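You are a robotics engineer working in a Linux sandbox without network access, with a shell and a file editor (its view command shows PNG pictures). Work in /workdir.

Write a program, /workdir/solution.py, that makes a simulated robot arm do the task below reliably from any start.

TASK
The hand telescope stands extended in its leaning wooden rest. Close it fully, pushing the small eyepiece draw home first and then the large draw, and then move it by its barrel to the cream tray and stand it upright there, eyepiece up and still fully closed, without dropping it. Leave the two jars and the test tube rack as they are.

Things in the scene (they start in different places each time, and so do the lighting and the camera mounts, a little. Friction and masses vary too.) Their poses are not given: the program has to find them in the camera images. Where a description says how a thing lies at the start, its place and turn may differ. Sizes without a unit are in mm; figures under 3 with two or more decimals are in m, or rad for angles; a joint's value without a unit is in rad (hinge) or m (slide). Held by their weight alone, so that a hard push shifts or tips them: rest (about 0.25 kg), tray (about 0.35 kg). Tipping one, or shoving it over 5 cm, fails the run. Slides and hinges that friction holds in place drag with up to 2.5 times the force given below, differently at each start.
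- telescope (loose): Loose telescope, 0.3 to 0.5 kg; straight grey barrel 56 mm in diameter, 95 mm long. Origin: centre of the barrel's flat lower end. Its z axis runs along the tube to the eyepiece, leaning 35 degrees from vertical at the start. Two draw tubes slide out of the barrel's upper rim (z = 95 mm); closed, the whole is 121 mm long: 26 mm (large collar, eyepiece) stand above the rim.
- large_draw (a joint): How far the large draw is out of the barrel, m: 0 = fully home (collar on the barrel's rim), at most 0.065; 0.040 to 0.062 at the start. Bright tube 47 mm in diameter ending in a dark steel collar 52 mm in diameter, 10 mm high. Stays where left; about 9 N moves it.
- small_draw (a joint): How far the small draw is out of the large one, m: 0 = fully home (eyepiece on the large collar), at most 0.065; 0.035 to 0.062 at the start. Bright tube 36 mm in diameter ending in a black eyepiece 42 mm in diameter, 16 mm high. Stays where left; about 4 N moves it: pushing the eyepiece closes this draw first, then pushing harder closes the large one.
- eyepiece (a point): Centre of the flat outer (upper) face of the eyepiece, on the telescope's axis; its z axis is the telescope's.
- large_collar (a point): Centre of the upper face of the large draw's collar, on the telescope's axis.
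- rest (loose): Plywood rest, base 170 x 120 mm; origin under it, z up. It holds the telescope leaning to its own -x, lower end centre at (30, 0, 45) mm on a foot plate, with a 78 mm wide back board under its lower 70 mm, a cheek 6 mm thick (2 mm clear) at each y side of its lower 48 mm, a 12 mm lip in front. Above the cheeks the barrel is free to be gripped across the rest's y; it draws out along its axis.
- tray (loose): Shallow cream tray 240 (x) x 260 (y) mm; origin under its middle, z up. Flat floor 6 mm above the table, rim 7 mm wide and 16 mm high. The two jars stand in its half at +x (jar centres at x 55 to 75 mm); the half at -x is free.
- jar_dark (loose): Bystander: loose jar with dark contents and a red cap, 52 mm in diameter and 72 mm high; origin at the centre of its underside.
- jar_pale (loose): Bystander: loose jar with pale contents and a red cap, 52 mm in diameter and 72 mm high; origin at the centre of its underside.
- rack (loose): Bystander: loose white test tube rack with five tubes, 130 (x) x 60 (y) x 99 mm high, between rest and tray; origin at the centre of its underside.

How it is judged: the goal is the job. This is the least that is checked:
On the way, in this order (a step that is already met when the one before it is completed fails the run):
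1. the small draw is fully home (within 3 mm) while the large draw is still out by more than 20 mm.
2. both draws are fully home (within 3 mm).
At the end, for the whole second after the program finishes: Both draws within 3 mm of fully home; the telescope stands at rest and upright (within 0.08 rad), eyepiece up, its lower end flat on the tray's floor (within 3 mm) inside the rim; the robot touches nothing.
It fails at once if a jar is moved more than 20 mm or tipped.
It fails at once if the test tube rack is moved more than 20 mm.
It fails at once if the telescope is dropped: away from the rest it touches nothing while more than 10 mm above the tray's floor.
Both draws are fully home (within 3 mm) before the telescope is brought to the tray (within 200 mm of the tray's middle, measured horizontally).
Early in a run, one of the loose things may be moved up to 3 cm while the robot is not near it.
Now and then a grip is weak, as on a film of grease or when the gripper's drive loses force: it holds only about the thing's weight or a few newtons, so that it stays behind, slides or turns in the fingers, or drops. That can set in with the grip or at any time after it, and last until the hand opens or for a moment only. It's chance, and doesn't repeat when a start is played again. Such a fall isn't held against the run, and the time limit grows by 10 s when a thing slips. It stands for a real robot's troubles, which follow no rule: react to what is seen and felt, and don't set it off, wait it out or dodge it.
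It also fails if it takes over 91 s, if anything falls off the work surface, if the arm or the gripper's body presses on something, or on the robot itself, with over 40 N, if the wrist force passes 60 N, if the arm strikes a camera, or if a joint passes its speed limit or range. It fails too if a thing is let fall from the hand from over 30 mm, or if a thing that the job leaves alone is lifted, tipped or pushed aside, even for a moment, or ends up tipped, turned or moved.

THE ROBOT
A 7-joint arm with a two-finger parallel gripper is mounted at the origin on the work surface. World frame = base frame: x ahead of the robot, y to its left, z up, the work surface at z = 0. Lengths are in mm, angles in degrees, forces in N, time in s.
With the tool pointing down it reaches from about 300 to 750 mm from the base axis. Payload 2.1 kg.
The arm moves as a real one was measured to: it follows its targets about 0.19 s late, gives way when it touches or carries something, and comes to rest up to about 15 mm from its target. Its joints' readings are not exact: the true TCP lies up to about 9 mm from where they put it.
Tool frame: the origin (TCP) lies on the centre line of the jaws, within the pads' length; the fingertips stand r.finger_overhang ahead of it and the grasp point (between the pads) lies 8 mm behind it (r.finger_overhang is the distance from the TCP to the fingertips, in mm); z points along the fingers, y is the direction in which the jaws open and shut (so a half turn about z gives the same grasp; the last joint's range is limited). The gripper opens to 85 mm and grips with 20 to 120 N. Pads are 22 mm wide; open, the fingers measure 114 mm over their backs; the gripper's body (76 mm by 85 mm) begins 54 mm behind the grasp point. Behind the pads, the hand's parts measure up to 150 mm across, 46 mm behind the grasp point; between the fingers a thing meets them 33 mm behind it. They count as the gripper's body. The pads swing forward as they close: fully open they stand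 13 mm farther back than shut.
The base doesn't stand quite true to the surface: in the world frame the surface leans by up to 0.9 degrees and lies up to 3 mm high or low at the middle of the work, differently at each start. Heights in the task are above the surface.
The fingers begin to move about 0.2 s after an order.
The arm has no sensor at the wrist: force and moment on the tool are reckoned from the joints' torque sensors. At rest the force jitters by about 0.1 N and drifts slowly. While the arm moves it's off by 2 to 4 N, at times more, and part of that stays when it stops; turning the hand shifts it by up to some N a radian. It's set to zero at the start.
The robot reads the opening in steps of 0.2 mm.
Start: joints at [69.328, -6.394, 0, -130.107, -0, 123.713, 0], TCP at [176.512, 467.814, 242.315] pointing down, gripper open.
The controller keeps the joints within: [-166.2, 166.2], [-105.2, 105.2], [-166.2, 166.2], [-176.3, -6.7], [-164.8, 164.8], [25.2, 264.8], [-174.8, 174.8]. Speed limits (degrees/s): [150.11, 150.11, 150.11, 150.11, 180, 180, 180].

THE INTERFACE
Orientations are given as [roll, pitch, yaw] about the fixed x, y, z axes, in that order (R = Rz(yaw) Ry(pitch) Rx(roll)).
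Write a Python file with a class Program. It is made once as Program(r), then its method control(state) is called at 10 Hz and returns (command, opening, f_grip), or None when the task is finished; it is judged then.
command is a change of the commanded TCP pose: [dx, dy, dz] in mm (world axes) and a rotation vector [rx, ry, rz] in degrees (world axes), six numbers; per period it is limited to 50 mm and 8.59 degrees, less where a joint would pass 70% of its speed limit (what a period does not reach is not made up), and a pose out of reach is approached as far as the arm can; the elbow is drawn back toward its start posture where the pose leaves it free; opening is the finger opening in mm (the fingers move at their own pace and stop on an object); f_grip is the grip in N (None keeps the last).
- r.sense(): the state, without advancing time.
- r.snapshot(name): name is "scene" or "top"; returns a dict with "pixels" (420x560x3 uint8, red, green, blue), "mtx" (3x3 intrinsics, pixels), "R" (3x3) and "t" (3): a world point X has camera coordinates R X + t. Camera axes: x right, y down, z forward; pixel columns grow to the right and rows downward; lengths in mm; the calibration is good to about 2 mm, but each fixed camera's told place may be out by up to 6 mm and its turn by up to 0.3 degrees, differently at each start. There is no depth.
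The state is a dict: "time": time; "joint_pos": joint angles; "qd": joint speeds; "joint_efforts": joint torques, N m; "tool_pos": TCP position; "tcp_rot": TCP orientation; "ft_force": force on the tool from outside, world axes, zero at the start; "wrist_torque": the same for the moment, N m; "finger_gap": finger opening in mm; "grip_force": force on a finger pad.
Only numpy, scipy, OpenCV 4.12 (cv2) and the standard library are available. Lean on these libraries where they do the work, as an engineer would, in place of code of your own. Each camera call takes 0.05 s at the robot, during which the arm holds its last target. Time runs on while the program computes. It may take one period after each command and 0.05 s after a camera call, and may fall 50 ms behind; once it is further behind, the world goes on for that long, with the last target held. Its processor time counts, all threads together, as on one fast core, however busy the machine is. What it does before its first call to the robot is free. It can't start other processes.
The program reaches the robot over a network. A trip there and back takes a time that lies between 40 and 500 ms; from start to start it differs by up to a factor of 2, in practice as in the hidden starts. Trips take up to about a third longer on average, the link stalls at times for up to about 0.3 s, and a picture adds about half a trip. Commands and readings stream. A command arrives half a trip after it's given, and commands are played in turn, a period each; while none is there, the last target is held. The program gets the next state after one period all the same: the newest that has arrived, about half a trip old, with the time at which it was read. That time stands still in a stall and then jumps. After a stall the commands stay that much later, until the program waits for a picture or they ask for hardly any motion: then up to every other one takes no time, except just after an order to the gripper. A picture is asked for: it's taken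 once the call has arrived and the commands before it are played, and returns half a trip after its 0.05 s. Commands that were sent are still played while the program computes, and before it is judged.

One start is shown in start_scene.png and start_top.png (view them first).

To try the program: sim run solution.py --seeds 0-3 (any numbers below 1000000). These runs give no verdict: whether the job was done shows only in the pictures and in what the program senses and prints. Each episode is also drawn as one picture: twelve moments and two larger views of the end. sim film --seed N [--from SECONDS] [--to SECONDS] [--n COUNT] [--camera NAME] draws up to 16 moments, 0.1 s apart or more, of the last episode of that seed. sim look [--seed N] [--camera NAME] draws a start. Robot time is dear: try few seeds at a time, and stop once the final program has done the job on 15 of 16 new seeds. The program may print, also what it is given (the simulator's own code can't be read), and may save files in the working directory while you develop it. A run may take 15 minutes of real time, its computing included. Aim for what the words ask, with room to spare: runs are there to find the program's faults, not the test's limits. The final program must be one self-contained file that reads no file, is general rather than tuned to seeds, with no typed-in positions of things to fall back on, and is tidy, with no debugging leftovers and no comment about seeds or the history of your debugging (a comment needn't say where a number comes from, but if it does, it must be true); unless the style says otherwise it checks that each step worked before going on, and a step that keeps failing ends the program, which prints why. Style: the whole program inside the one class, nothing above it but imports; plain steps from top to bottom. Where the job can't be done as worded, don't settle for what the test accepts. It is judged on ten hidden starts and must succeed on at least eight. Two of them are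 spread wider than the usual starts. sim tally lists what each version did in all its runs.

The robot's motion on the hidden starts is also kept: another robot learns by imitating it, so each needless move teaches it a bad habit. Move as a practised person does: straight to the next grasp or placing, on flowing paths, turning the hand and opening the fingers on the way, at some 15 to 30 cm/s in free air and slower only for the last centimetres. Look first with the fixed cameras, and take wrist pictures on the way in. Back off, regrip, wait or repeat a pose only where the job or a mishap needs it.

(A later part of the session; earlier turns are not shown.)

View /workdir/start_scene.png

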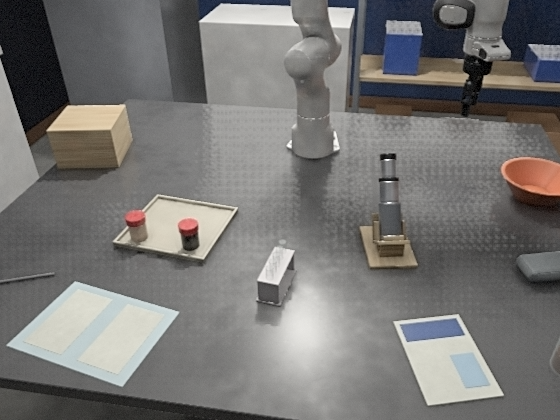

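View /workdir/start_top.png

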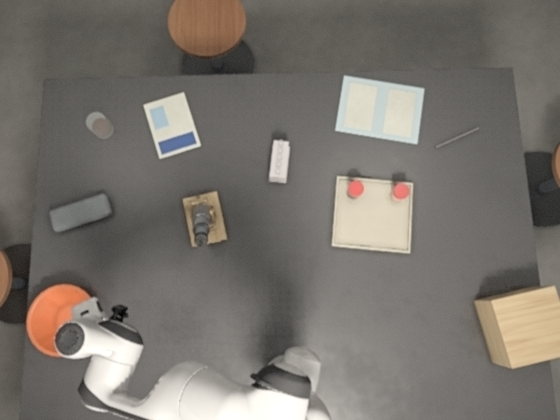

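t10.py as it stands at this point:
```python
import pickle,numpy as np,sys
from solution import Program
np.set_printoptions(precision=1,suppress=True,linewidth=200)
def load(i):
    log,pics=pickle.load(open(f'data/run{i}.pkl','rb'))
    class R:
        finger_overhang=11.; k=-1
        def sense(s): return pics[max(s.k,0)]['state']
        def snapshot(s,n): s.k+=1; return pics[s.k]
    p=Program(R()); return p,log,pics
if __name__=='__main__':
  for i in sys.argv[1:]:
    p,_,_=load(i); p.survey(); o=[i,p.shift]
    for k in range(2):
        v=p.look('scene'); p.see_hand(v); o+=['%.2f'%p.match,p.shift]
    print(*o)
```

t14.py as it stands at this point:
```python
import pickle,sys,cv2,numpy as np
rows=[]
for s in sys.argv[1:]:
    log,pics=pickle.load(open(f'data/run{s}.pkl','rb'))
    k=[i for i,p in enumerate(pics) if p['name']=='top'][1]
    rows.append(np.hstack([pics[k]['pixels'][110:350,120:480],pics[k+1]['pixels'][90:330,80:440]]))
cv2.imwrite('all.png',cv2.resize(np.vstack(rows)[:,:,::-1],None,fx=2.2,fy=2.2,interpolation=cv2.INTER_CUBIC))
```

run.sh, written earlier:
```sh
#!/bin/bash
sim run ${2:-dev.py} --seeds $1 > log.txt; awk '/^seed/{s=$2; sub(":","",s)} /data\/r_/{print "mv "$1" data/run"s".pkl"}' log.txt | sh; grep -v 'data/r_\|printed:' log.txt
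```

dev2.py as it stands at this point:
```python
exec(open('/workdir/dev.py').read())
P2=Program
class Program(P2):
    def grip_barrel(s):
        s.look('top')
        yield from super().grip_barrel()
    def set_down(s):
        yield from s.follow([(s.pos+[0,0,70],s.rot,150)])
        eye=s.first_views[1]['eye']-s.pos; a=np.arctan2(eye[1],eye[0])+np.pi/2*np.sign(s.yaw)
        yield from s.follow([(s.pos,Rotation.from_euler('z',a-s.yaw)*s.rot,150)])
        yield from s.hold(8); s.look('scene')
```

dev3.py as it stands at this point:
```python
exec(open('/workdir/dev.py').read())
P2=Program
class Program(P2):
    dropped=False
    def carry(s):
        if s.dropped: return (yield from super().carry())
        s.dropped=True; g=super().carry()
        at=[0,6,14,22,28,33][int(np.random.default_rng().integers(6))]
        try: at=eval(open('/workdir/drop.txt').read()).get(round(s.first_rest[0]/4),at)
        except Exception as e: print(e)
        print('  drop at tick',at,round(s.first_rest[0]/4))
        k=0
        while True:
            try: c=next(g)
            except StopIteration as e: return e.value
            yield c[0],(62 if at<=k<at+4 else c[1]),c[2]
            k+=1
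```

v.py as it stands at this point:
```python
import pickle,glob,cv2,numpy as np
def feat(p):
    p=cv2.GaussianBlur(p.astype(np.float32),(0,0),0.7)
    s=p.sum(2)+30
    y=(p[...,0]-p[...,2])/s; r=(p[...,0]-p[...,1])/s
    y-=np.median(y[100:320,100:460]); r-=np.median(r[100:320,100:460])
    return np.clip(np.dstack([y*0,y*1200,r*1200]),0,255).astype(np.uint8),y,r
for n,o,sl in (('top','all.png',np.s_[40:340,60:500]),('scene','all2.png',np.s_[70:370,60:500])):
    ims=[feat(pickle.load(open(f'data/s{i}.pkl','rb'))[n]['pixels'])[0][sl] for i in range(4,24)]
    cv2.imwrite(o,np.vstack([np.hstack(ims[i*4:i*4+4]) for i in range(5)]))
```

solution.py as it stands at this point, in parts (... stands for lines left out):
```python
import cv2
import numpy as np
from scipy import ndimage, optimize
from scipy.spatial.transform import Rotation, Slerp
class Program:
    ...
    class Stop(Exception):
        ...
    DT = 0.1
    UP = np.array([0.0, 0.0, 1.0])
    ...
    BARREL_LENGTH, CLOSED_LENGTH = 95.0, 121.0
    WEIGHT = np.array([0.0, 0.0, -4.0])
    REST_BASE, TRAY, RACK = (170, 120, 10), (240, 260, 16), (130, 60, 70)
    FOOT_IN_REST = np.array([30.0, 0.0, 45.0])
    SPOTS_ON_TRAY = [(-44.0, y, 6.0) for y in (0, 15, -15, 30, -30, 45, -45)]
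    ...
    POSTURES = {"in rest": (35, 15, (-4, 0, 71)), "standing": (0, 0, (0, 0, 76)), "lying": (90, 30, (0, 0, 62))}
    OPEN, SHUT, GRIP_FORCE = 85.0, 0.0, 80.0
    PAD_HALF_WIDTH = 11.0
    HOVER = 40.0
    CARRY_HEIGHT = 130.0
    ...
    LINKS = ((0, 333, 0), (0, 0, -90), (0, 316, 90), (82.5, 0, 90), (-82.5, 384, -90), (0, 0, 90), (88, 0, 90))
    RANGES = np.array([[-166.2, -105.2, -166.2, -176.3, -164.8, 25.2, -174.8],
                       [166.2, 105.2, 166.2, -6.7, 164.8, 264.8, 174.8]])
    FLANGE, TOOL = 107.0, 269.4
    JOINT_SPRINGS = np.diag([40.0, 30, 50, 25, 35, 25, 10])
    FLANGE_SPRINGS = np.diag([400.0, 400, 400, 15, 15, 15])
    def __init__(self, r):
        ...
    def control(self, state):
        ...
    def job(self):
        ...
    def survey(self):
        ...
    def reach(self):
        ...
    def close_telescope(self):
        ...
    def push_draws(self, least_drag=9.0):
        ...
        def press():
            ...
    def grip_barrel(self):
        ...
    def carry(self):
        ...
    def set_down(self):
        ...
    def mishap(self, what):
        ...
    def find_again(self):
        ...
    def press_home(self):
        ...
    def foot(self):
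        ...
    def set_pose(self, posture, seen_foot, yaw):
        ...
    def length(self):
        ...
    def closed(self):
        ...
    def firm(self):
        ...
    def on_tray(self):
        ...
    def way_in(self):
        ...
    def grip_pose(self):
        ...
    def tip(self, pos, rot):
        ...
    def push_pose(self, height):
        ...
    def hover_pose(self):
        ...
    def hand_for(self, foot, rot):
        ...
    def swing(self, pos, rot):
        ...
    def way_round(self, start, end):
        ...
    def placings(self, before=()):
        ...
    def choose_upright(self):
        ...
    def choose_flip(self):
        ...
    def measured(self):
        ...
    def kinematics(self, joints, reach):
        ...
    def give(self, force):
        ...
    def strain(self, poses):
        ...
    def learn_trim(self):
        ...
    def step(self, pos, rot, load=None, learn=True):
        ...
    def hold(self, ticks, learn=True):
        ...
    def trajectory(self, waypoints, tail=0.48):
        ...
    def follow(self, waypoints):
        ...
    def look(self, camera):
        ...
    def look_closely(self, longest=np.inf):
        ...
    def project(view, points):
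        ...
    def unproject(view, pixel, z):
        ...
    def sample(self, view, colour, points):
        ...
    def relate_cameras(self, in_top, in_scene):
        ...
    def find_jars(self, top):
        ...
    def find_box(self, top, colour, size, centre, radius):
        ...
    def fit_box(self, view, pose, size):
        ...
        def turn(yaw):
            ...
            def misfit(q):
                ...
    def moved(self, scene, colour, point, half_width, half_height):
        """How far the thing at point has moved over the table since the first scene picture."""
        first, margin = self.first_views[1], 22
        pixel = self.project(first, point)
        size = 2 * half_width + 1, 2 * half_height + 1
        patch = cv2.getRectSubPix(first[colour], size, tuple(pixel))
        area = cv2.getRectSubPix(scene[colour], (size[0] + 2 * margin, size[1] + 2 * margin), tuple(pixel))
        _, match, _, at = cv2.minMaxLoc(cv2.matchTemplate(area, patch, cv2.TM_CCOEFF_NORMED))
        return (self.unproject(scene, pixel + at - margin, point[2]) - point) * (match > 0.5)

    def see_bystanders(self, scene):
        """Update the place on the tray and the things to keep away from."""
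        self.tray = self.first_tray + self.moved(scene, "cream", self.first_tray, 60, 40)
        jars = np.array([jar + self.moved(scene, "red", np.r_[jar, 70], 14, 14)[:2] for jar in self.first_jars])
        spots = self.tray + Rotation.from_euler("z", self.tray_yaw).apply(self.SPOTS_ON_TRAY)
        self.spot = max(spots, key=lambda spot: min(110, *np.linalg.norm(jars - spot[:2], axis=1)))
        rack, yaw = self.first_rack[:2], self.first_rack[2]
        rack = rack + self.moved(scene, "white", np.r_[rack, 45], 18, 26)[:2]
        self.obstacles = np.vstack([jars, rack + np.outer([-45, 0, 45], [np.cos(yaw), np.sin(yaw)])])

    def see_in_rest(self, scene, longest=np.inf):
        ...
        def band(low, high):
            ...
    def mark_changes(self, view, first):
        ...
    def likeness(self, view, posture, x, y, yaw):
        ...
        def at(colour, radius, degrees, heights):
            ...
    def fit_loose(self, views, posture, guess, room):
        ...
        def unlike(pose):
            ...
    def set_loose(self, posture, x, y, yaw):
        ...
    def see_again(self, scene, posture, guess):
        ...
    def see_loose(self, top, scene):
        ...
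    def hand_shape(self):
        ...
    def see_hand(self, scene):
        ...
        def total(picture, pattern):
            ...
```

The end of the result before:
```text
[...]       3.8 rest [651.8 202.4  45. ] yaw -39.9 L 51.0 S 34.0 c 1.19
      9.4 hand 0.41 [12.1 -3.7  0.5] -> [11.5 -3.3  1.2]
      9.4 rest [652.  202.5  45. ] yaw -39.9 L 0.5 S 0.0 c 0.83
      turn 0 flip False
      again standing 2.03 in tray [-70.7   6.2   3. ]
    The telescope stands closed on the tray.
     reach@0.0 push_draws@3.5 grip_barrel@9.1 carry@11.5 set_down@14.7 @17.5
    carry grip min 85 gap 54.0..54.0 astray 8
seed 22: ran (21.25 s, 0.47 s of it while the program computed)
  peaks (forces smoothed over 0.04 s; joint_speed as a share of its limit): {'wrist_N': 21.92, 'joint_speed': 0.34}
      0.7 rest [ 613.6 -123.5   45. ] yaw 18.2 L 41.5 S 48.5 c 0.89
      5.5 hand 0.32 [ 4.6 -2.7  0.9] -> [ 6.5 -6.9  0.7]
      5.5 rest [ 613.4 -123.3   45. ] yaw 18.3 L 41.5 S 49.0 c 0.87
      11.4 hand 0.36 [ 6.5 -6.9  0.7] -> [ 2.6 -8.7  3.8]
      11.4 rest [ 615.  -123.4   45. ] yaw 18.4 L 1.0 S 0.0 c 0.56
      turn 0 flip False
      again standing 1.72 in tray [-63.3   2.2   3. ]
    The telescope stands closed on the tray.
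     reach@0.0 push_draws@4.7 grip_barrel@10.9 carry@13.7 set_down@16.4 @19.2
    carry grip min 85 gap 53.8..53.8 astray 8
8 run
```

```bash
cd /workdir; cat > t16.py <<'E'
from t10 import *
import cv2
from scipy.spatial.transform import Rotation as R
E=[]
for i in [7,8,9,10,11,15,16,17,18,19,20,21,22]:
    p,log,pics=load(i); p.survey(); top=p.first_views[0]; p.look_closely();p.look_closely(133); f0=p.seen_foot; sh=p.shift.copy(); v=p.look('scene')
    p.see_in_rest(v); d=p.seen_foot-f0
    p.see_again(v,'standing',(*p.spot[:2],0))
    js=[]
    for j in p.first_jars:
        c=p.project(v,np.r_[j,70]).astype(int); w=v['red'][c[1]-18:c[1]+18,c[0]-16:c[0]+16]>.06; yy,xx=np.nonzero(w)
        js.append(p.unproject(v,[xx.mean()+c[0]-16,yy.mean()+c[1]-18],70)[:2])
    tel=p.unproject(v,p.project(v,p.seen_foot+[0,0,70]),76)[:2]
    tt=p.fit_box(top,np.r_[p.first_tray[:2],p.tray_yaw],p.TRAY)
    intop=tel-np.mean(js,0)+p.first_jars.mean(0)
    l=[l for l in log if l['tag']=='set_down']; l=[x for x in l if x['finger_gap']<60][-1]
    e=intop-l['tool_pos'][:2]; off=(np.r_[p.rest_relation[1][:2],0]+sh)[:2]-p.rest_relation[0][:2]
    print(i,'rest moved by lift',d[:2],'in tray',R.from_euler('z',-tt[2]).apply(np.r_[intop-tt[:2],0])[:2],'tcp-goal',(l['tool_pos']-l['goal'])[:2],'top-tcp',e,'off',off,'fused-top',p.first_tray[:2]-tt[:2])
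    E.append(np.r_[e,e+off,e+p.first_tray[:2]-tt[:2]])
print(np.mean(E,0),np.std(E,0))
E
python3 t16.py
```

View /workdir/pics/part_5_14.png

```text
7 rest moved by lift [ 1.7 -0.1] in tray [-66.9   9.5] tcp-goal [-0.8 -3.4] top-tcp [-11.9   4.3] off [-0.7 -2.8] fused-top [-0.5  4. ]
8 rest moved by lift [-95.4 -22.2] in tray [-54.9  14.5] tcp-goal [-3.3  8.1] top-tcp [-0.3  9.8] off [-3.3 -2.9] fused-top [ 4.3 -2.5]
9 rest moved by lift [-95.2  -8.5] in tray [-73.6   3.8] tcp-goal [-5.2 -8.7] top-tcp [-11.4   5.4] off [-5.3 -5.4] fused-top [-2.4  3.9]
10 rest moved by lift [-86.7  25.3] in tray [-61.   23.8] tcp-goal [-2.5 10.8] top-tcp [-5.4  8.4] off [-3.  -4.6] fused-top [-0.4  2.2]
11 rest moved by lift [-0.1 -0.5] in tray [-62.9  13.3] tcp-goal [-4.1  7.3] top-tcp [-17.8  11.8] off [ 7.2 -3.2] fused-top [ 5.5 -5.9]
15 rest moved by lift [0.6 0.7] in tray [-65.9  15.6] tcp-goal [-3.1  8.8] top-tcp [-18.6  10.1] off [-0.6 -7.8] fused-top [ 4.6 -3.2]
16 rest moved by lift [ 3.6 -1.1] in tray [-58.6  -4.3] tcp-goal [ 0.2 -5.1] top-tcp [-12.4  -3.3] off [-4.6  1.4] fused-top [2.2 2. ]
17 rest moved by lift [-107.3  -16. ] in tray [-55.4  35.2] tcp-goal [-2.  7.] top-tcp [-13.5  15.2] off [ -1.3 -10.5] fused-top [ 6.2 -2.2]
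18 rest moved by lift [1.5 1.2] in tray [-52.7   6.3] tcp-goal [ 0.2 -6.9] top-tcp [-10.3   9.3] off [-3.7 -8.5] fused-top [4.9 2.3]
19 rest moved by lift [7.5 4.9] in tray [-61.5  13.9] tcp-goal [-0.9 -1.4] top-tcp [-12.1  18.3] off [  0.9 -12.4] fused-top [-2.2 -6.2]
20 rest moved by lift [0.  1.7] in tray [-57.3  -1.9] tcp-goal [ 0.8 -4.5] top-tcp [-12.3  -1.7] off [-3.1  3.2] fused-top [2.7 1. ]
21 rest moved by lift [3.3 5.9] in tray [-63.5  17.4] tcp-goal [-1.9  5.2] top-tcp [-11.   12.5] off [ -2.  -11.1] fused-top [-0.6 -0.1]
22 rest moved by lift [-65.5 -17.3] in tray [-62.    4.6] tcp-goal [ 0.7 -5.3] top-tcp [-15.7   3. ] off [-4.5 -2.2] fused-top [0.1 5.7]
[-11.7   7.9 -13.6   2.8  -9.9   8. ] [4.6 6.  4.3 2.9 5.1 4.4]
```

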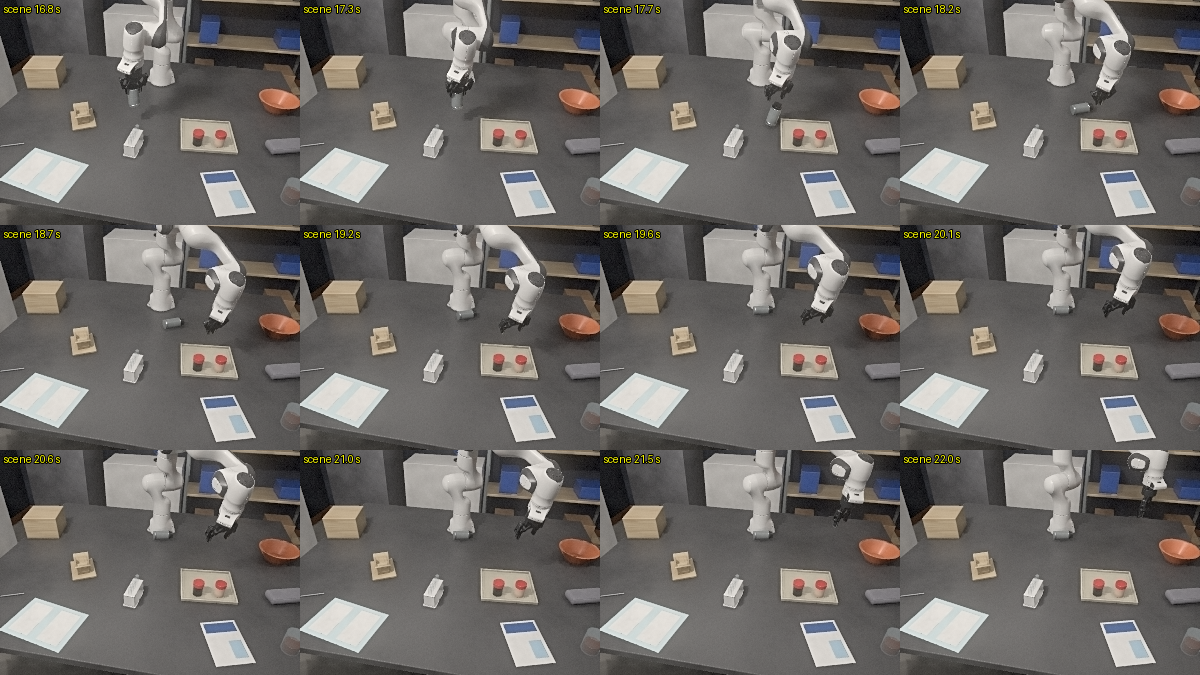

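```bash
cd /workdir; python3 - <<'E'
from t10 import *
import cv2
rows=[]
for i in [8,9,10,17,22,19]:
    p,log,pics=load(i); p.survey(); c=p.project(pics[1],p.seen_foot).astype(int)-[50,70]
    rows.append(np.vstack([pics[k]['pixels'][c[1]:c[1]+115,c[0]:c[0]+100] for k in (1,3,4)]))
cv2.imwrite('all.png',cv2.resize(np.hstack(rows)[:,:,::-1],None,fx=2.7,fy=2.7,interpolation=cv2.INTER_CUBIC))
E
```

View /workdir/all.png

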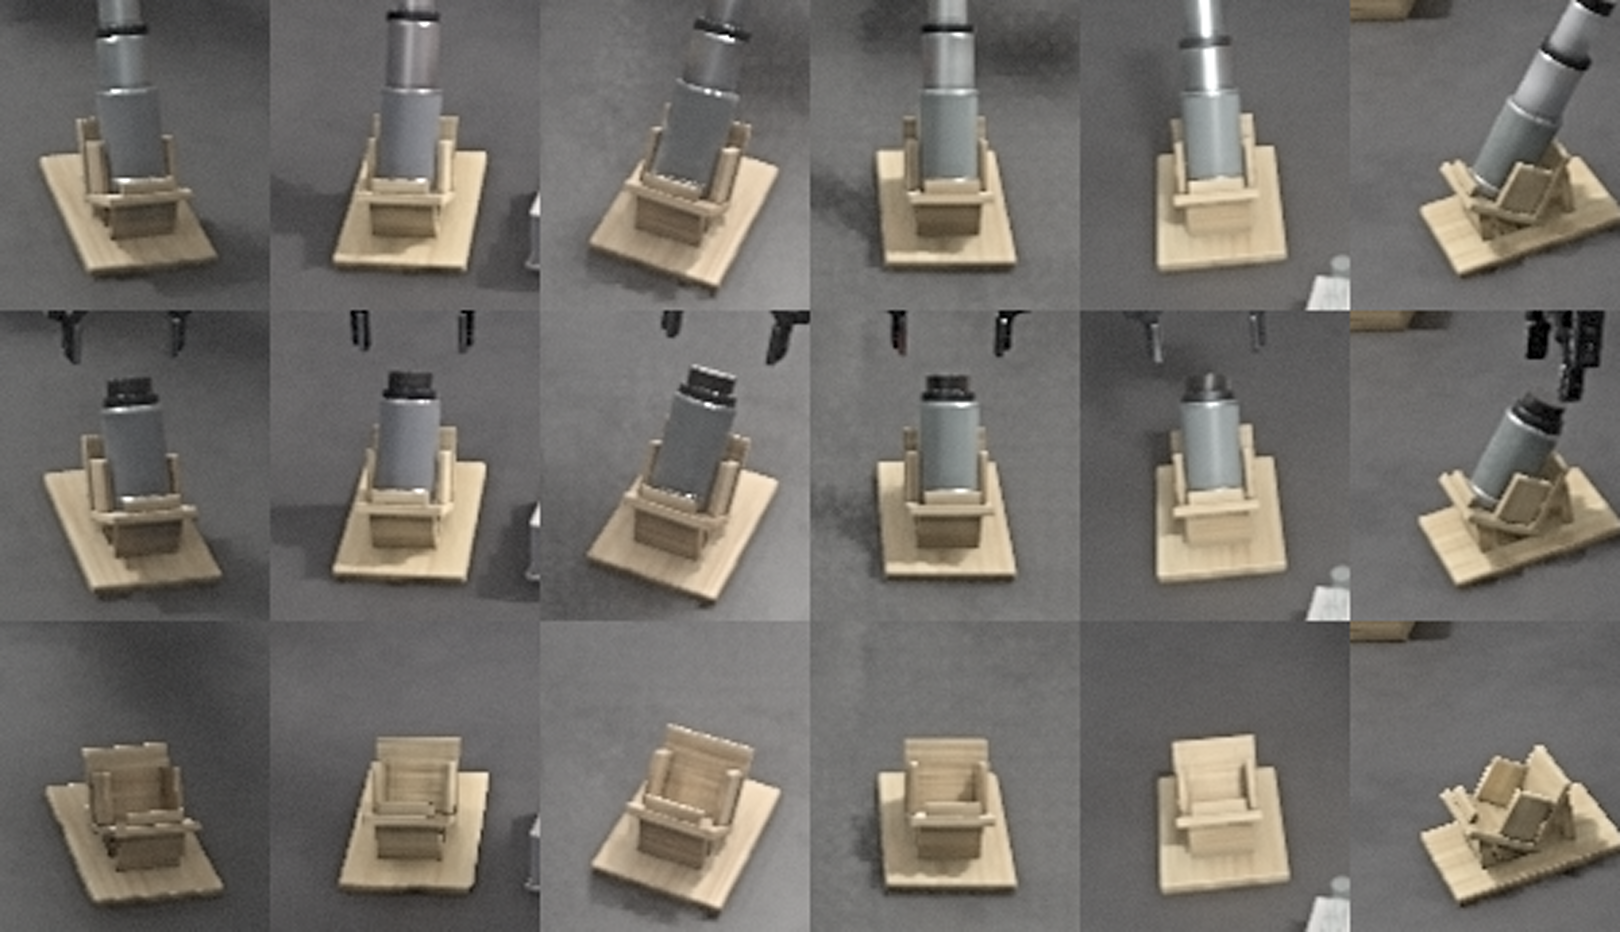

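```bash
cd /workdir; python3 - <<'E'
s=open('solution.py').read()
a=s.index("        first, margin = self.first_views[1], 22"); b=s.index("    def see_bystanders")
s=s[:a]+'''        first, margin = self.first_views[1], np.array([20, 11])
        pixel = self.project(first, point)
        size = 2 * np.array([half_width, half_height]) + 1
        patch = cv2.getRectSubPix(first[colour], size, tuple(pixel))
        area = cv2.getRectSubPix(scene[colour], size + 2 * margin, tuple(pixel))
        _, match, _, at = cv2.minMaxLoc(cv2.matchTemplate(area, patch, cv2.TM_CCOEFF_NORMED))
        return (self.unproject(scene, pixel + at - margin, point[2]) - point) * (match > 0.5)

'''+s[b:]
open('solution.py','w').write(s)
E
cat > dev4.py <<'E'
exec(open('/workdir/dev.py').read())
P2=Program
class Program(P2):
    def job(s):
        yield from super().job()
        want=Rotation.from_euler('z',-s.tray_yaw).apply(s.spot-s.tray)
        yield from s.follow(s.swing(s.start_pose[0]+[0,0,30],s.start_pose[1])); yield from s.hold(2)
        top=s.look('top'); s.mark_changes(top,s.first_views[0])
        l,p=s.fit_loose([top],'standing',(*s.spot[:2],0),(45,45,0)); tr=s.fit_box(top,np.r_[s.tray[:2],s.tray_yaw],s.TRAY)
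        print('  TOP',l,Rotation.from_euler('z',-tr[2]).apply(np.r_[p[:2]-tr[:2],0]),'want',want)
E
./run.sh 23-26 dev4.py | grep -v 'drawn\|hand\|turn'; python3 t14.py 23 24 25 2>/dev/null || python3 - <<'E'
import pickle,cv2,numpy as np
im=[pickle.load(open(f'/workdir/data/run{s}.pkl','rb'))[1][-1]['pixels'][130:310,130:460] for s in (23,24,25,26)]
cv2.imwrite('/workdir/all.png',cv2.resize(np.vstack([np.hstack(im[:2]),np.hstack(im[2:])])[:,:,::-1],None,fx=2.4,fy=2.4,interpolation=cv2.INTER_CUBIC))
E
```

View /workdir/all.png

```text
seed 23: ran (24.34 s, 0.33 s of it while the program computed)
  peaks (forces smoothed over 0.04 s; joint_speed as a share of its limit): {'wrist_N': 22.47, 'joint_speed': 0.33}
      0.7 rest [566.1 274.7  45. ] yaw -5.6 L 52.5 S 57.0 c 1.20
      3.5 rest [566.1 274.8  45. ] yaw -5.3 L 52.5 S 57.0 c 1.28
      10.2 rest [570.9 274.6  45. ] yaw -5.9 L 1.0 S 0.0 c 0.81
      again standing 1.92 in tray [-71.9   9.6   3. ]
    The telescope stands closed on the tray.
      TOP 1.7235004901885986 [-51.7  13.    0. ] want [-44.   0.   6.]
     reach@0.0 push_draws@3.1 grip_barrel@9.7 carry@12.5 set_down@15.5 @18.3
    carry grip min 85 gap 53.8..54.0 astray 9
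seed 24: ran (24.2 s, 0.28 s of it while the program computed)
  peaks (forces smoothed over 0.04 s; joint_speed as a share of its limit): {'wrist_N': 19.65, 'joint_speed': 0.37}
      0.6 rest [ 522.6 -243.    45. ] yaw -6.8 L 54.5 S 44.0 c 1.41
      5.0 rest [ 522.6 -243.    45. ] yaw -6.8 L 54.5 S 44.0 c 1.52
      11.0 rest [ 524.1 -243.7   45. ] yaw -6.5 L -0.5 S 0.0 c 0.89
      again standing 2.02 in tray [-73.4   0.6   3. ]
    The telescope stands closed on the tray.
      TOP 1.6759777069091797 [-61.9   9.    0. ] want [-44.  -0.   6.]
     reach@0.0 push_draws@4.7 grip_barrel@10.6 carry@13.1 set_down@16.8 @19.4
    carry grip min 85 gap 54.0..54.0 astray 13
seed 25: ran (25.38 s, 0.29 s of it while the program computed)
  peaks (forces smoothed over 0.04 s; joint_speed as a share of its limit): {'wrist_N': 20.15, 'joint_speed': 0.36}
      0.7 rest [518.7 270.2  45. ] yaw 8.2 L 54.5 S 49.5 c 1.45
      3.4 rest [518.9 270.3  45. ] yaw 8.2 L 54.5 S 49.5 c 1.50
      9.5 rest [520.4 270.6  45. ] yaw 8.2 L 0.5 S 0.0 c 0.97
      again standing 1.88 in tray [-61.5  11.    3. ]
    The telescope stands closed on the tray.
      TOP 1.6657323837280273 [-35.6  15.    0. ] want [-44.   0.   6.]
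     reach@0.0 push_draws@2.9 grip_barrel@9.1 carry@11.8 set_down@15.9 @18.5
    carry grip min 85 gap 54.0..54.0 astray 10
seed 26: ran (26.73 s, 0.34 s of it while the program computed)
  peaks (forces smoothed over 0.04 s; joint_speed as a share of its limit): {'wrist_N': 19.86, 'joint_speed': 0.38}
      0.7 rest [649.5 168.1  45. ] yaw 4.6 L 55.0 S 58.5 c 2.27
      4.0 rest [650.2 168.2  45. ] yaw 4.3 L 55.5 S 58.5 c 2.40
      10.9 rest [654.9 169.1  45. ] yaw 4.3 L -1.0 S 0.0 c 1.47
      again standing 1.92 in tray [-59.8   8.7   3. ]
    The telescope stands closed on the tray.
      TOP 1.5363798141479492 [-45.   17.1   0. ] want [-44.  -0.   6.]
     reach@0.0 push_draws@3.6 grip_barrel@10.4 carry@13.3 set_down@17.4 @20.1
    carry grip min 85 gap 53.8..54.0 astray 11
4 run
```

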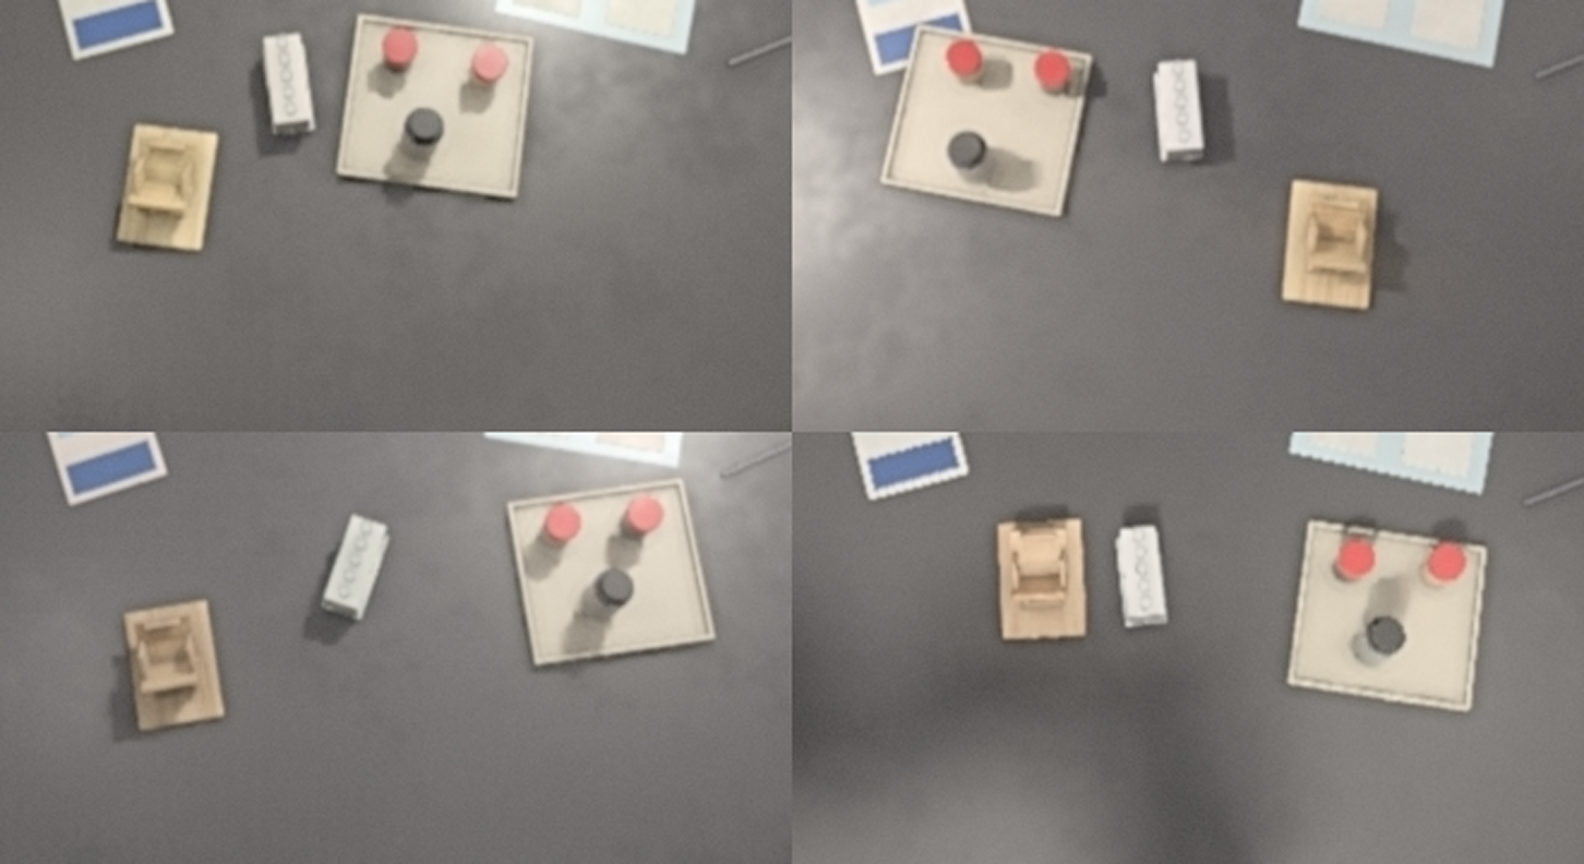

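```bash
cd /workdir; cat > dev3.py <<'E'
exec(open('/workdir/dev.py').read())
P2=Program
class Program(P2):
    dropped=False
    def firm(s): return super().firm() or getattr(s,'mask',False)
    def carry(s):
        if s.dropped: s.mask=False; return (yield from super().carry())
        s.dropped=True; s.mask=True; g=super().carry()
        plan=eval(open('/workdir/drop.txt').read())
        at,n,op=plan[min(plan,key=lambda k:np.hypot(k[0]-s.first_rest[0],k[1]-s.first_rest[1]))]
        print('  drop',at,n,op); k=0
        while True:
            try: c=next(g)
            except StopIteration as e: return e.value
            yield c[0],(op if at<=k<at+n else c[1]),c[2]
            k+=1
E
cat > mk.py <<'E'
import pickle,sys,numpy as np
from solution import Program
o={}
for i,at in eval(sys.argv[1]).items():
    d=pickle.load(open(f'data/s{i}.pkl','rb'))
    class R:
        finger_overhang=11.
        def sense(s): return d['state']
        def snapshot(s,n): return d[n]
    p=Program(R()); p.survey(); o[tuple(p.first_rest[:2].round().tolist())]=at
open('drop.txt','w').write(str(o))
E
python3 mk.py '{15:(0,9,62),16:(9,4,62),17:(12,4,62),18:(18,4,62),19:(5,4,62),20:(16,2,56)}'; ./run.sh 15-20 dev3.py | grep -v 'drawn'
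```

```text
seed 15: ran (47.02 s, 0.27 s of it while the program computed)
  peaks (forces smoothed over 0.04 s; joint_speed as a share of its limit): {'wrist_N': 21.13, 'joint_speed': 0.43}
      0.7 rest [652.6 182.9  45. ] yaw -17.9 L 50.0 S 60.5 c 1.44
      3.8 hand 0.42 [-1.2  1.1 -0.2] -> [-0.1 -4.5 -1.5]
      3.8 rest [652.8 183.   45. ] yaw -17.9 L 50.0 S 61.0 c 1.50
      10.3 hand 0.58 [-0.1 -4.5 -1.5] -> [-3.  -5.7  1. ]
      10.3 rest [652.7 182.9  45. ] yaw -17.8 L 0.5 S 0.0 c 0.84
      drop 0 9 62
      turn 0 flip False
    14.4 s: the telescope slipped out of the fingers
      16.1 rest [653.  183.3  45. ] yaw -17.9 L 0.0 S 21.5 c 0.85
      18.0 hand 0.58 [-1.2  1.1 -0.2] -> [-1.5 -7.9 -0.2]
      18.0 rest [653.1 183.2  45. ] yaw -17.8 L 0.5 S 21.5 c 0.85
      22.4 hand 0.60 [-1.5 -7.9 -0.2] -> [-2.3 -5.7  0.5]
      22.4 rest [654.4 183.3  45. ] yaw -18.4 L 0.5 S 0.0 c 0.79
    24.2 s: the fingers closed to 85 mm, not on the barrel
      26.0 rest [654.7 183.2  45. ] yaw -18.2 L 1.0 S 22.0 c 0.84
      27.6 hand 0.62 [-1.2  1.1 -0.2] -> [-1.7 -5.5  0. ]
      27.6 rest [654.4 183.2  45. ] yaw -18.3 L 1.0 S 22.0 c 0.83
      32.1 hand 0.58 [-1.7 -5.5  0. ] -> [-1.5 -6.4 -0. ]
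      32.1 rest [655.8 183.1  45. ] yaw -18.5 L 0.5 S 0.0 c 0.81
    33.8 s: the fingers closed to 85 mm, not on the barrel
      35.6 rest [655.5 183.2  45. ] yaw -18.4 L 0.5 S 22.0 c 0.91
      37.5 hand 0.60 [-1.2  1.1 -0.2] -> [-1.7 -5.5  0. ]
      37.5 rest [655.7 183.   45. ] yaw -18.4 L 1.0 S 21.5 c 0.87
      42.0 hand 0.57 [-1.7 -5.5  0. ] -> [-1.5 -6.4 -0. ]
      42.0 rest [657.1 183.1  45. ] yaw -19.2 L 0.5 S 0.0 c 0.84
    43.7 s: the fingers closed to 85 mm, not on the barrel
      45.5 rest [657.2 183.1  45. ] yaw -19.1 L 1.0 S 22.0 c 0.91
    Stopped: the telescope was not standing on the tray after four tries
     reach@0.0 push_draws@3.3 grip_barrel@9.8 carry@12.7 find_again@14.4 reach@15.6 push_draws@17.6 grip_barrel@22.0 find_again@24.2 reach@25.6 push_draws@27.2 grip_barrel@31.6 find_again@33.8 reach@35.2 push_draws@36.8 grip_barrel@41.5 find_again@43.7 @45.1
    carry grip min 0 gap 36.2..62.1 astray 13
seed 16: ran (38.23 s, 0.22 s of it while the program computed)
  peaks (forces smoothed over 0.04 s; joint_speed as a share of its limit): {'wrist_N': 22.34, 'joint_speed': 0.38}
      0.6 rest [ 605.9 -210.    45. ] yaw -1.6 L 51.5 S 45.5 c 1.56
      5.1 hand 0.59 [-1.7 -7.7 -0.4] -> [ -4.6 -11.    3. ]
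      5.1 rest [ 606.  -210.1   45. ] yaw -1.8 L 51.5 S 45.5 c 1.53
      11.2 hand 0.68 [ -4.6 -11.    3. ] -> [ -5.7 -13.1   3.8]
      11.2 rest [ 607.3 -210.    45. ] yaw -1.8 L 0.0 S 0.0 c 1.20
      drop 9 4 62
      turn 0 flip False
    15.5 s: the telescope slipped out of the fingers
      17.2 rest [ 612.7 -210.3   45. ] yaw -2.5 L 13.0 S 33.5 c 0.72
      19.3 hand 0.64 [-1.7 -7.7 -0.4] -> [ -4.6 -11.1   2.8]
      19.3 rest [ 612.6 -210.3   45. ] yaw -2.3 L 2.5 S 1.5 c 0.85
    22.1 s: the fingers closed to 0 mm, not on the barrel
      23.8 rest [ 612.3 -210.4   45. ] yaw -2.1 L 0.0 S 3.5 c 1.06
      24.5 hand 0.65 [-1.7 -7.7 -0.4] -> [ -5.2 -12.1   3.1]
      24.5 rest [ 612.3 -210.3   45. ] yaw -2.0 L 64.5 S 31.5 c 1.04
    Stopped: the draws never came to a stop
     reach@0.0 push_draws@4.7 grip_barrel@10.7 carry@13.5 find_again@15.5 reach@16.8 grip_barrel@20.2 find_again@22.1 reach@23.4 close_telescope@26.0 push_draws@27.2 @36.6
    carry grip min 0 gap 40.2..62.1 astray 19
seed 17: ran (58.55 s, 3.34 s of it while the program computed)
  peaks (forces smoothed over 0.04 s; joint_speed as a share of its limit): {'wrist_N': 19.75, 'joint_speed': 0.71}
      0.8 rest [568.9 190.3  45. ] yaw 8.5 L 53.0 S 46.5 c 1.61
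      3.9 hand 0.49 [-3.1  4.2 -0.5] -> [-2.4 -0.9 -1.2]
      3.9 rest [569.1 190.1  45. ] yaw 8.4 L 53.0 S 46.5 c 1.70
      10.2 hand 0.54 [-2.4 -0.9 -1.2] -> [-5.5 -2.1  1.4]
      10.2 rest [569.6 190.1  45. ] yaw 8.3 L -0.5 S 0.0 c 1.11
      drop 12 4 62
      turn 0 flip False
    15.0 s: the telescope slipped out of the fingers
      16.9 rest [519.4 184.7  45. ] yaw 8.1 L 3.0 S 9.0 c 0.05
      loose [('1.30', array([469.4,  64. ,  -2.7]), 'lying'), ('0.87', array([485.3,  74.9,   0. ]), 'standing'), ('1.30', array([469.4,  64.2,  -2.7]), 'lying'), ('0.87', array([485.5,  74.8,   0. ]), 'standing'), ('1.17', array([447.2,  53.9,   0.6]), 'lying'), ('0.76', array([445.8,  54.7,   0. ]), 'standing')] lying [421.1  31.5  28.8] yaw -152 [-11.5   3.6  -2.2]
      25.2 hand 0.24 [-11.5   3.6  -2.2] -> [-32.4  11.8  12. ]
      again lying 1.43 in tray [-96.6 156.6  31. ]
    27.6 s: the fingers closed to 85 mm, not on the barrel
      29.6 rest [520.1 185.1  45. ] yaw 7.6 L 2.5 S 35.5 c 0.06
      loose [('1.12', array([434. ,  68.9,   0.7]), 'lying'), ('0.79', array([476.5,  97.2,   0. ]), 'standing'), ('0.89', array([460.4,  86.4,  -2.7]), 'lying'), ('0.79', array([476.6,  97.1,   0. ]), 'standing'), ('1.06', array([434.6,  64.8,   0.8]), 'lying'), ('0.71', array([489.4,  36.9,   0. ]), 'standing')] lying [486.6 101.1  28.5] yaw 35 [-13.7   3.4  -2.5]
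      37.2 hand 0.49 [-13.7   3.4  -2.5] -> [-12.2  -2.2  -3.6]
      again lying 1.48 in tray [ -8.7 224.9  31. ]
    39.1 s: the fingers closed to 85 mm, not on the barrel
      41.0 rest [519.7 184.5  45. ] yaw 8.3 L 4.0 S 40.0 c 0.04
      loose [('1.12', array([433.9,  69.4,   0.7]), 'lying'), ('0.80', array([476.3,  98.4,   0. ]), 'standing'), ('0.89', array([460.8,  86.5,  -2.7]), 'lying'), ('0.80', array([477.7,  99.3,   0. ]), 'standing'), ('1.08', array([435.1,  64.9,   0.7]), 'lying'), ('0.73', array([489.6,  36.5,   0. ]), 'standing')] lying [486.9 101.   28.6] yaw 35 [-13.3   3.8  -2.4]
      48.8 hand 0.51 [-13.3   3.8  -2.4] -> [-12.3  -3.3  -2.9]
      again lying 1.45 in tray [ -5.2 218.7  31. ]
    50.7 s: the fingers closed to 85 mm, not on the barrel
      52.6 rest [519.6 184.8  45. ] yaw 7.9 L 24.5 S 21.0 c 0.04
      loose [('1.16', array([433.2,  71.2,   0.6]), 'lying'), ('0.82', array([476.4,  96.9,   0. ]), 'standing'), ('0.90', array([460. ,  85.6,  -2.6]), 'lying'), ('0.82', array([476.8,  97.2,   0. ]), 'standing'), ('1.08', array([434.8,  64.4,   0.8]), 'lying'), ('0.73', array([489.6,  36.6,   0. ]), 'standing')] lying [486.6 101.3  28.5] yaw 35 [-13.7   3.8  -2.5]
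    Stopped: the telescope was not standing on the tray after four tries
     reach@0.0 push_draws@3.4 grip_barrel@9.6 carry@12.6 find_again@15.0 reach@20.2 grip_barrel@25.9 find_again@27.6 reach@32.3 grip_barrel@36.7 find_again@39.1 reach@43.8 grip_barrel@48.1 find_again@50.7 @55.3
    carry grip min 0 gap 48.9..62.1 astray 21
seed 18: ran (23.5 s, 0.65 s of it while the program computed)
  peaks (forces smoothed over 0.04 s; joint_speed as a share of its limit): {'wrist_N': 20.09, 'joint_speed': 0.42}
      0.7 rest [ 664.9 -210.1   45. ] yaw -19.5 L 59.0 S 34.0 c 1.62
      5.3 hand 0.65 [-1.1 -1.7 -0.3] -> [ -1.7 -12.2   2.7]
      5.3 rest [ 663.7 -211.6   45. ] yaw -20.0 L 58.5 S 34.5 c 1.78
      11.3 hand 0.51 [ -1.7 -12.2   2.7] -> [ -4.9 -11.4   4.5]
      11.3 rest [ 666.6 -211.2   45. ] yaw -19.9 L 1.0 S 0.0 c 1.29
      drop 18 4 62
      turn 0 flip False
    16.6 s: the telescope slipped out of the fingers
      18.5 rest [ 668.1 -209.7   45. ] yaw -19.9 L 41.0 S 17.5 c 0.03
      loose [('1.03', array([476.3,  40.6,  -0.1]), 'lying'), ('0.76', array([517.9,  35.1,   0. ]), 'standing'), ('1.03', array([476.4,  40.4,  -0.1]), 'lying'), ('0.83', array([436.1,  43. ,   0. ]), 'standing'), ('0.53', array([ 504.4, -235.5,    0.2]), 'lying'), ('0.49', array([ 537. , -205.3,    0. ]), 'standing')] in rest [ 667.1 -211.4   44.7] yaw -20 [-1.1 -1.7 -0.3]
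    Stopped: cannot find the fallen telescope within reach
     reach@0.0 push_draws@4.8 grip_barrel@10.8 carry@13.7 find_again@16.6 @20.8
    carry grip min 0 gap 51.3..62.1 astray 10
seed 19: ran (41.66 s, 0.3 s of it while the program computed)
  peaks (forces smoothed over 0.04 s; joint_speed as a share of its limit): {'wrist_N': 19.84, 'joint_speed': 0.45}
      0.8 rest [ 599.7 -345.8   45. ] yaw -47.8 L 59.5 S 47.5 c 2.02
      5.6 hand 0.45 [9.5 6.8 2. ] -> [11.8 -1.1  2.8]
      5.6 rest [ 599.7 -345.9   45. ] yaw -47.7 L 59.0 S 48.0 c 2.28
      11.9 hand 0.34 [11.8 -1.1  2.8] -> [12.6 -2.   2.4]
      11.9 rest [ 600.6 -347.    45. ] yaw -48.1 L 2.0 S 0.0 c 1.29
      drop 5 4 62
      turn 0 flip False
    16.1 s: the telescope slipped out of the fingers
      17.8 rest [ 607.2 -340.1   45. ] yaw -48.2 L 1.0 S 1.0 c 1.21
      19.8 hand 0.39 [9.5 6.8 2. ] -> [12.  -3.3  2.9]
      19.8 rest [ 607.1 -340.1   45. ] yaw -48.2 L 1.0 S 65.0 c 1.22
      27.8 hand 0.37 [12.  -3.3  2.9] -> [11.8 -2.3  2.9]
      27.8 rest [ 608.1 -341.2   45. ] yaw -48.5 L 1.5 S 0.0 c 1.18
    29.6 s: the fingers closed to 85 mm, not on the barrel
      31.5 rest [ 608.3 -341.    45. ] yaw -48.6 L 1.5 S 0.0 c 1.18
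      32.2 hand 0.35 [9.5 6.8 2. ] -> [12.1 -0.5  2.3]
      32.2 rest [ 608.4 -341.1   45. ] yaw -48.4 L 1.5 S 0.0 c 1.20
    33.9 s: the fingers closed to 85 mm, not on the barrel
      35.8 rest [ 608.3 -341.2   45. ] yaw -48.6 L 1.5 S 0.0 c 0.98
      36.6 hand 0.35 [9.5 6.8 2. ] -> [12.2 -1.3  2.4]
      36.6 rest [ 608.2 -341.1   45. ] yaw -48.8 L 1.5 S 0.0 c 1.19
    38.3 s: the fingers closed to 85 mm, not on the barrel
      40.2 rest [ 608.1 -341.2   45. ] yaw -48.6 L 1.5 S 0.0 c 1.00
    Stopped: the telescope was not standing on the tray after four tries
     reach@0.0 push_draws@5.0 grip_barrel@11.5 carry@14.4 find_again@16.1 reach@17.3 close_telescope@21.0 push_draws@22.1 grip_barrel@27.3 find_again@29.6 reach@31.0 grip_barrel@31.8 find_again@33.9 reach@35.3 grip_barrel@36.1 find_again@38.3 @39.7
    carry grip min 0 gap 40.2..62.1 astray 21
seed 20: ran (57.03 s, 2.86 s of it while the program computed)
  peaks (forces smoothed over 0.04 s; joint_speed as a share of its limit): {'wrist_N': 24.95, 'joint_speed': 0.39}
      0.7 rest [ 558.9 -167.    45. ] yaw -11.0 L 54.0 S 38.5 c 1.98
      5.0 hand 0.56 [ 2.9 -2.4  0.6] -> [ 4.7 -2.6 -0.7]
      5.0 rest [ 559.1 -167.    45. ] yaw -10.8 L 54.0 S 38.5 c 1.99
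      10.8 hand 0.63 [ 4.7 -2.6 -0.7] -> [ 1.4 -2.2  1.8]
      10.8 rest [ 560.  -167.1   45. ] yaw -10.8 L 1.0 S 0.0 c 1.31
      drop 16 2 56
      turn 0 flip False
    15.6 s: the telescope slipped out of the fingers
      17.3 rest [ 562.2 -166.1   45. ] yaw -9.8 L 5.5 S 9.5 c 0.04
      loose [('0.96', array([556.2,  45.7,   0.4]), 'lying'), ('1.14', array([492.1,   9.9,   0. ]), 'standing'), ('0.97', array([557.2,  46.3,   0.4]), 'lying'), ('0.88', array([550. ,  51.3,   0. ]), 'standing'), ('0.69', array([554.6, -14.7,  -1.2]), 'lying'), ('0.84', array([581.9, -65.8,   0. ]), 'standing')] standing [500.4   8.1   4.7] yaw 1 [ 8.7 -2.   1.7]
      24.7 hand 0.54 [ 8.7 -2.   1.7] -> [ 7.  -3.2  3.4]
      again standing 1.85 in tray [ -37.8 -185.     3. ]
    26.4 s: the fingers closed to 85 mm, not on the barrel
      28.3 rest [ 561.7 -166.1   45. ] yaw -9.8 L 6.0 S 9.0 c 0.04
      loose [('0.96', array([556.7,  46.1,   0.4]), 'lying'), ('1.15', array([494.9,   9.7,   0. ]), 'standing'), ('0.68', array([555.9, -14.5,  -1.2]), 'lying'), ('0.84', array([581.9, -66.1,   0. ]), 'standing'), ('0.96', array([556.9,  46.1,   0.4]), 'lying'), ('0.88', array([547.4,  51.1,   0. ]), 'standing')] standing [499.8   7.8   4.6] yaw 1 [ 8.1 -2.4  1.6]
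      36.2 hand 0.55 [ 8.1 -2.4  1.6] -> [ 7.3 -3.2  2.5]
      again standing 1.84 in tray [ -38.2 -185.2    3. ]
    37.9 s: the fingers closed to 85 mm, not on the barrel
      39.8 rest [ 562.4 -165.8   45. ] yaw -10.0 L 6.0 S 10.5 c 0.05
      loose [('0.96', array([557. ,  48.2,   0.5]), 'lying'), ('1.15', array([492.8,   9.7,   0. ]), 'standing'), ('0.97', array([556. ,  45.9,   0.4]), 'lying'), ('0.88', array([549.9,  51.1,   0. ]), 'standing'), ('0.68', array([550.8, -29.2,  -1.1]), 'lying'), ('0.84', array([581.9, -65.9,   0. ]), 'standing')] standing [499.7   8.    4.6] yaw 1 [ 8.2 -2.3  1.6]
      47.8 hand 0.55 [ 8.2 -2.3  1.6] -> [ 7.4 -3.1  2.5]
      again standing 1.82 in tray [ -37.5 -185.5    3. ]
    49.5 s: the fingers closed to 85 mm, not on the barrel
      51.3 rest [ 561.9 -165.9   45. ] yaw -9.9 L 5.5 S 10.0 c 0.05
      loose [('0.97', array([557.1,  46.6,   0.4]), 'lying'), ('1.12', array([494.7,   9.7,   0. ]), 'standing'), ('0.69', array([549. , -16.9,  -1.1]), 'lying'), ('0.84', array([582.1, -66.2,   0. ]), 'standing'), ('0.97', array([556.8,  46.5,   0.4]), 'lying'), ('0.89', array([549.7,  51.3,   0. ]), 'standing')] standing [499.6   7.9   4.6] yaw 1 [ 8.3 -2.4  1.6]
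    Stopped: the telescope was not standing on the tray after four tries
     reach@0.0 push_draws@4.5 grip_barrel@10.4 carry@13.1 find_again@15.6 reach@19.5 grip_barrel@24.1 find_again@26.4 reach@31.2 grip_barrel@35.7 find_again@37.9 reach@42.7 grip_barrel@47.3 find_again@49.5 @54.2
    carry grip min 0 gap 41.6..56.1 astray 10
6 run
```

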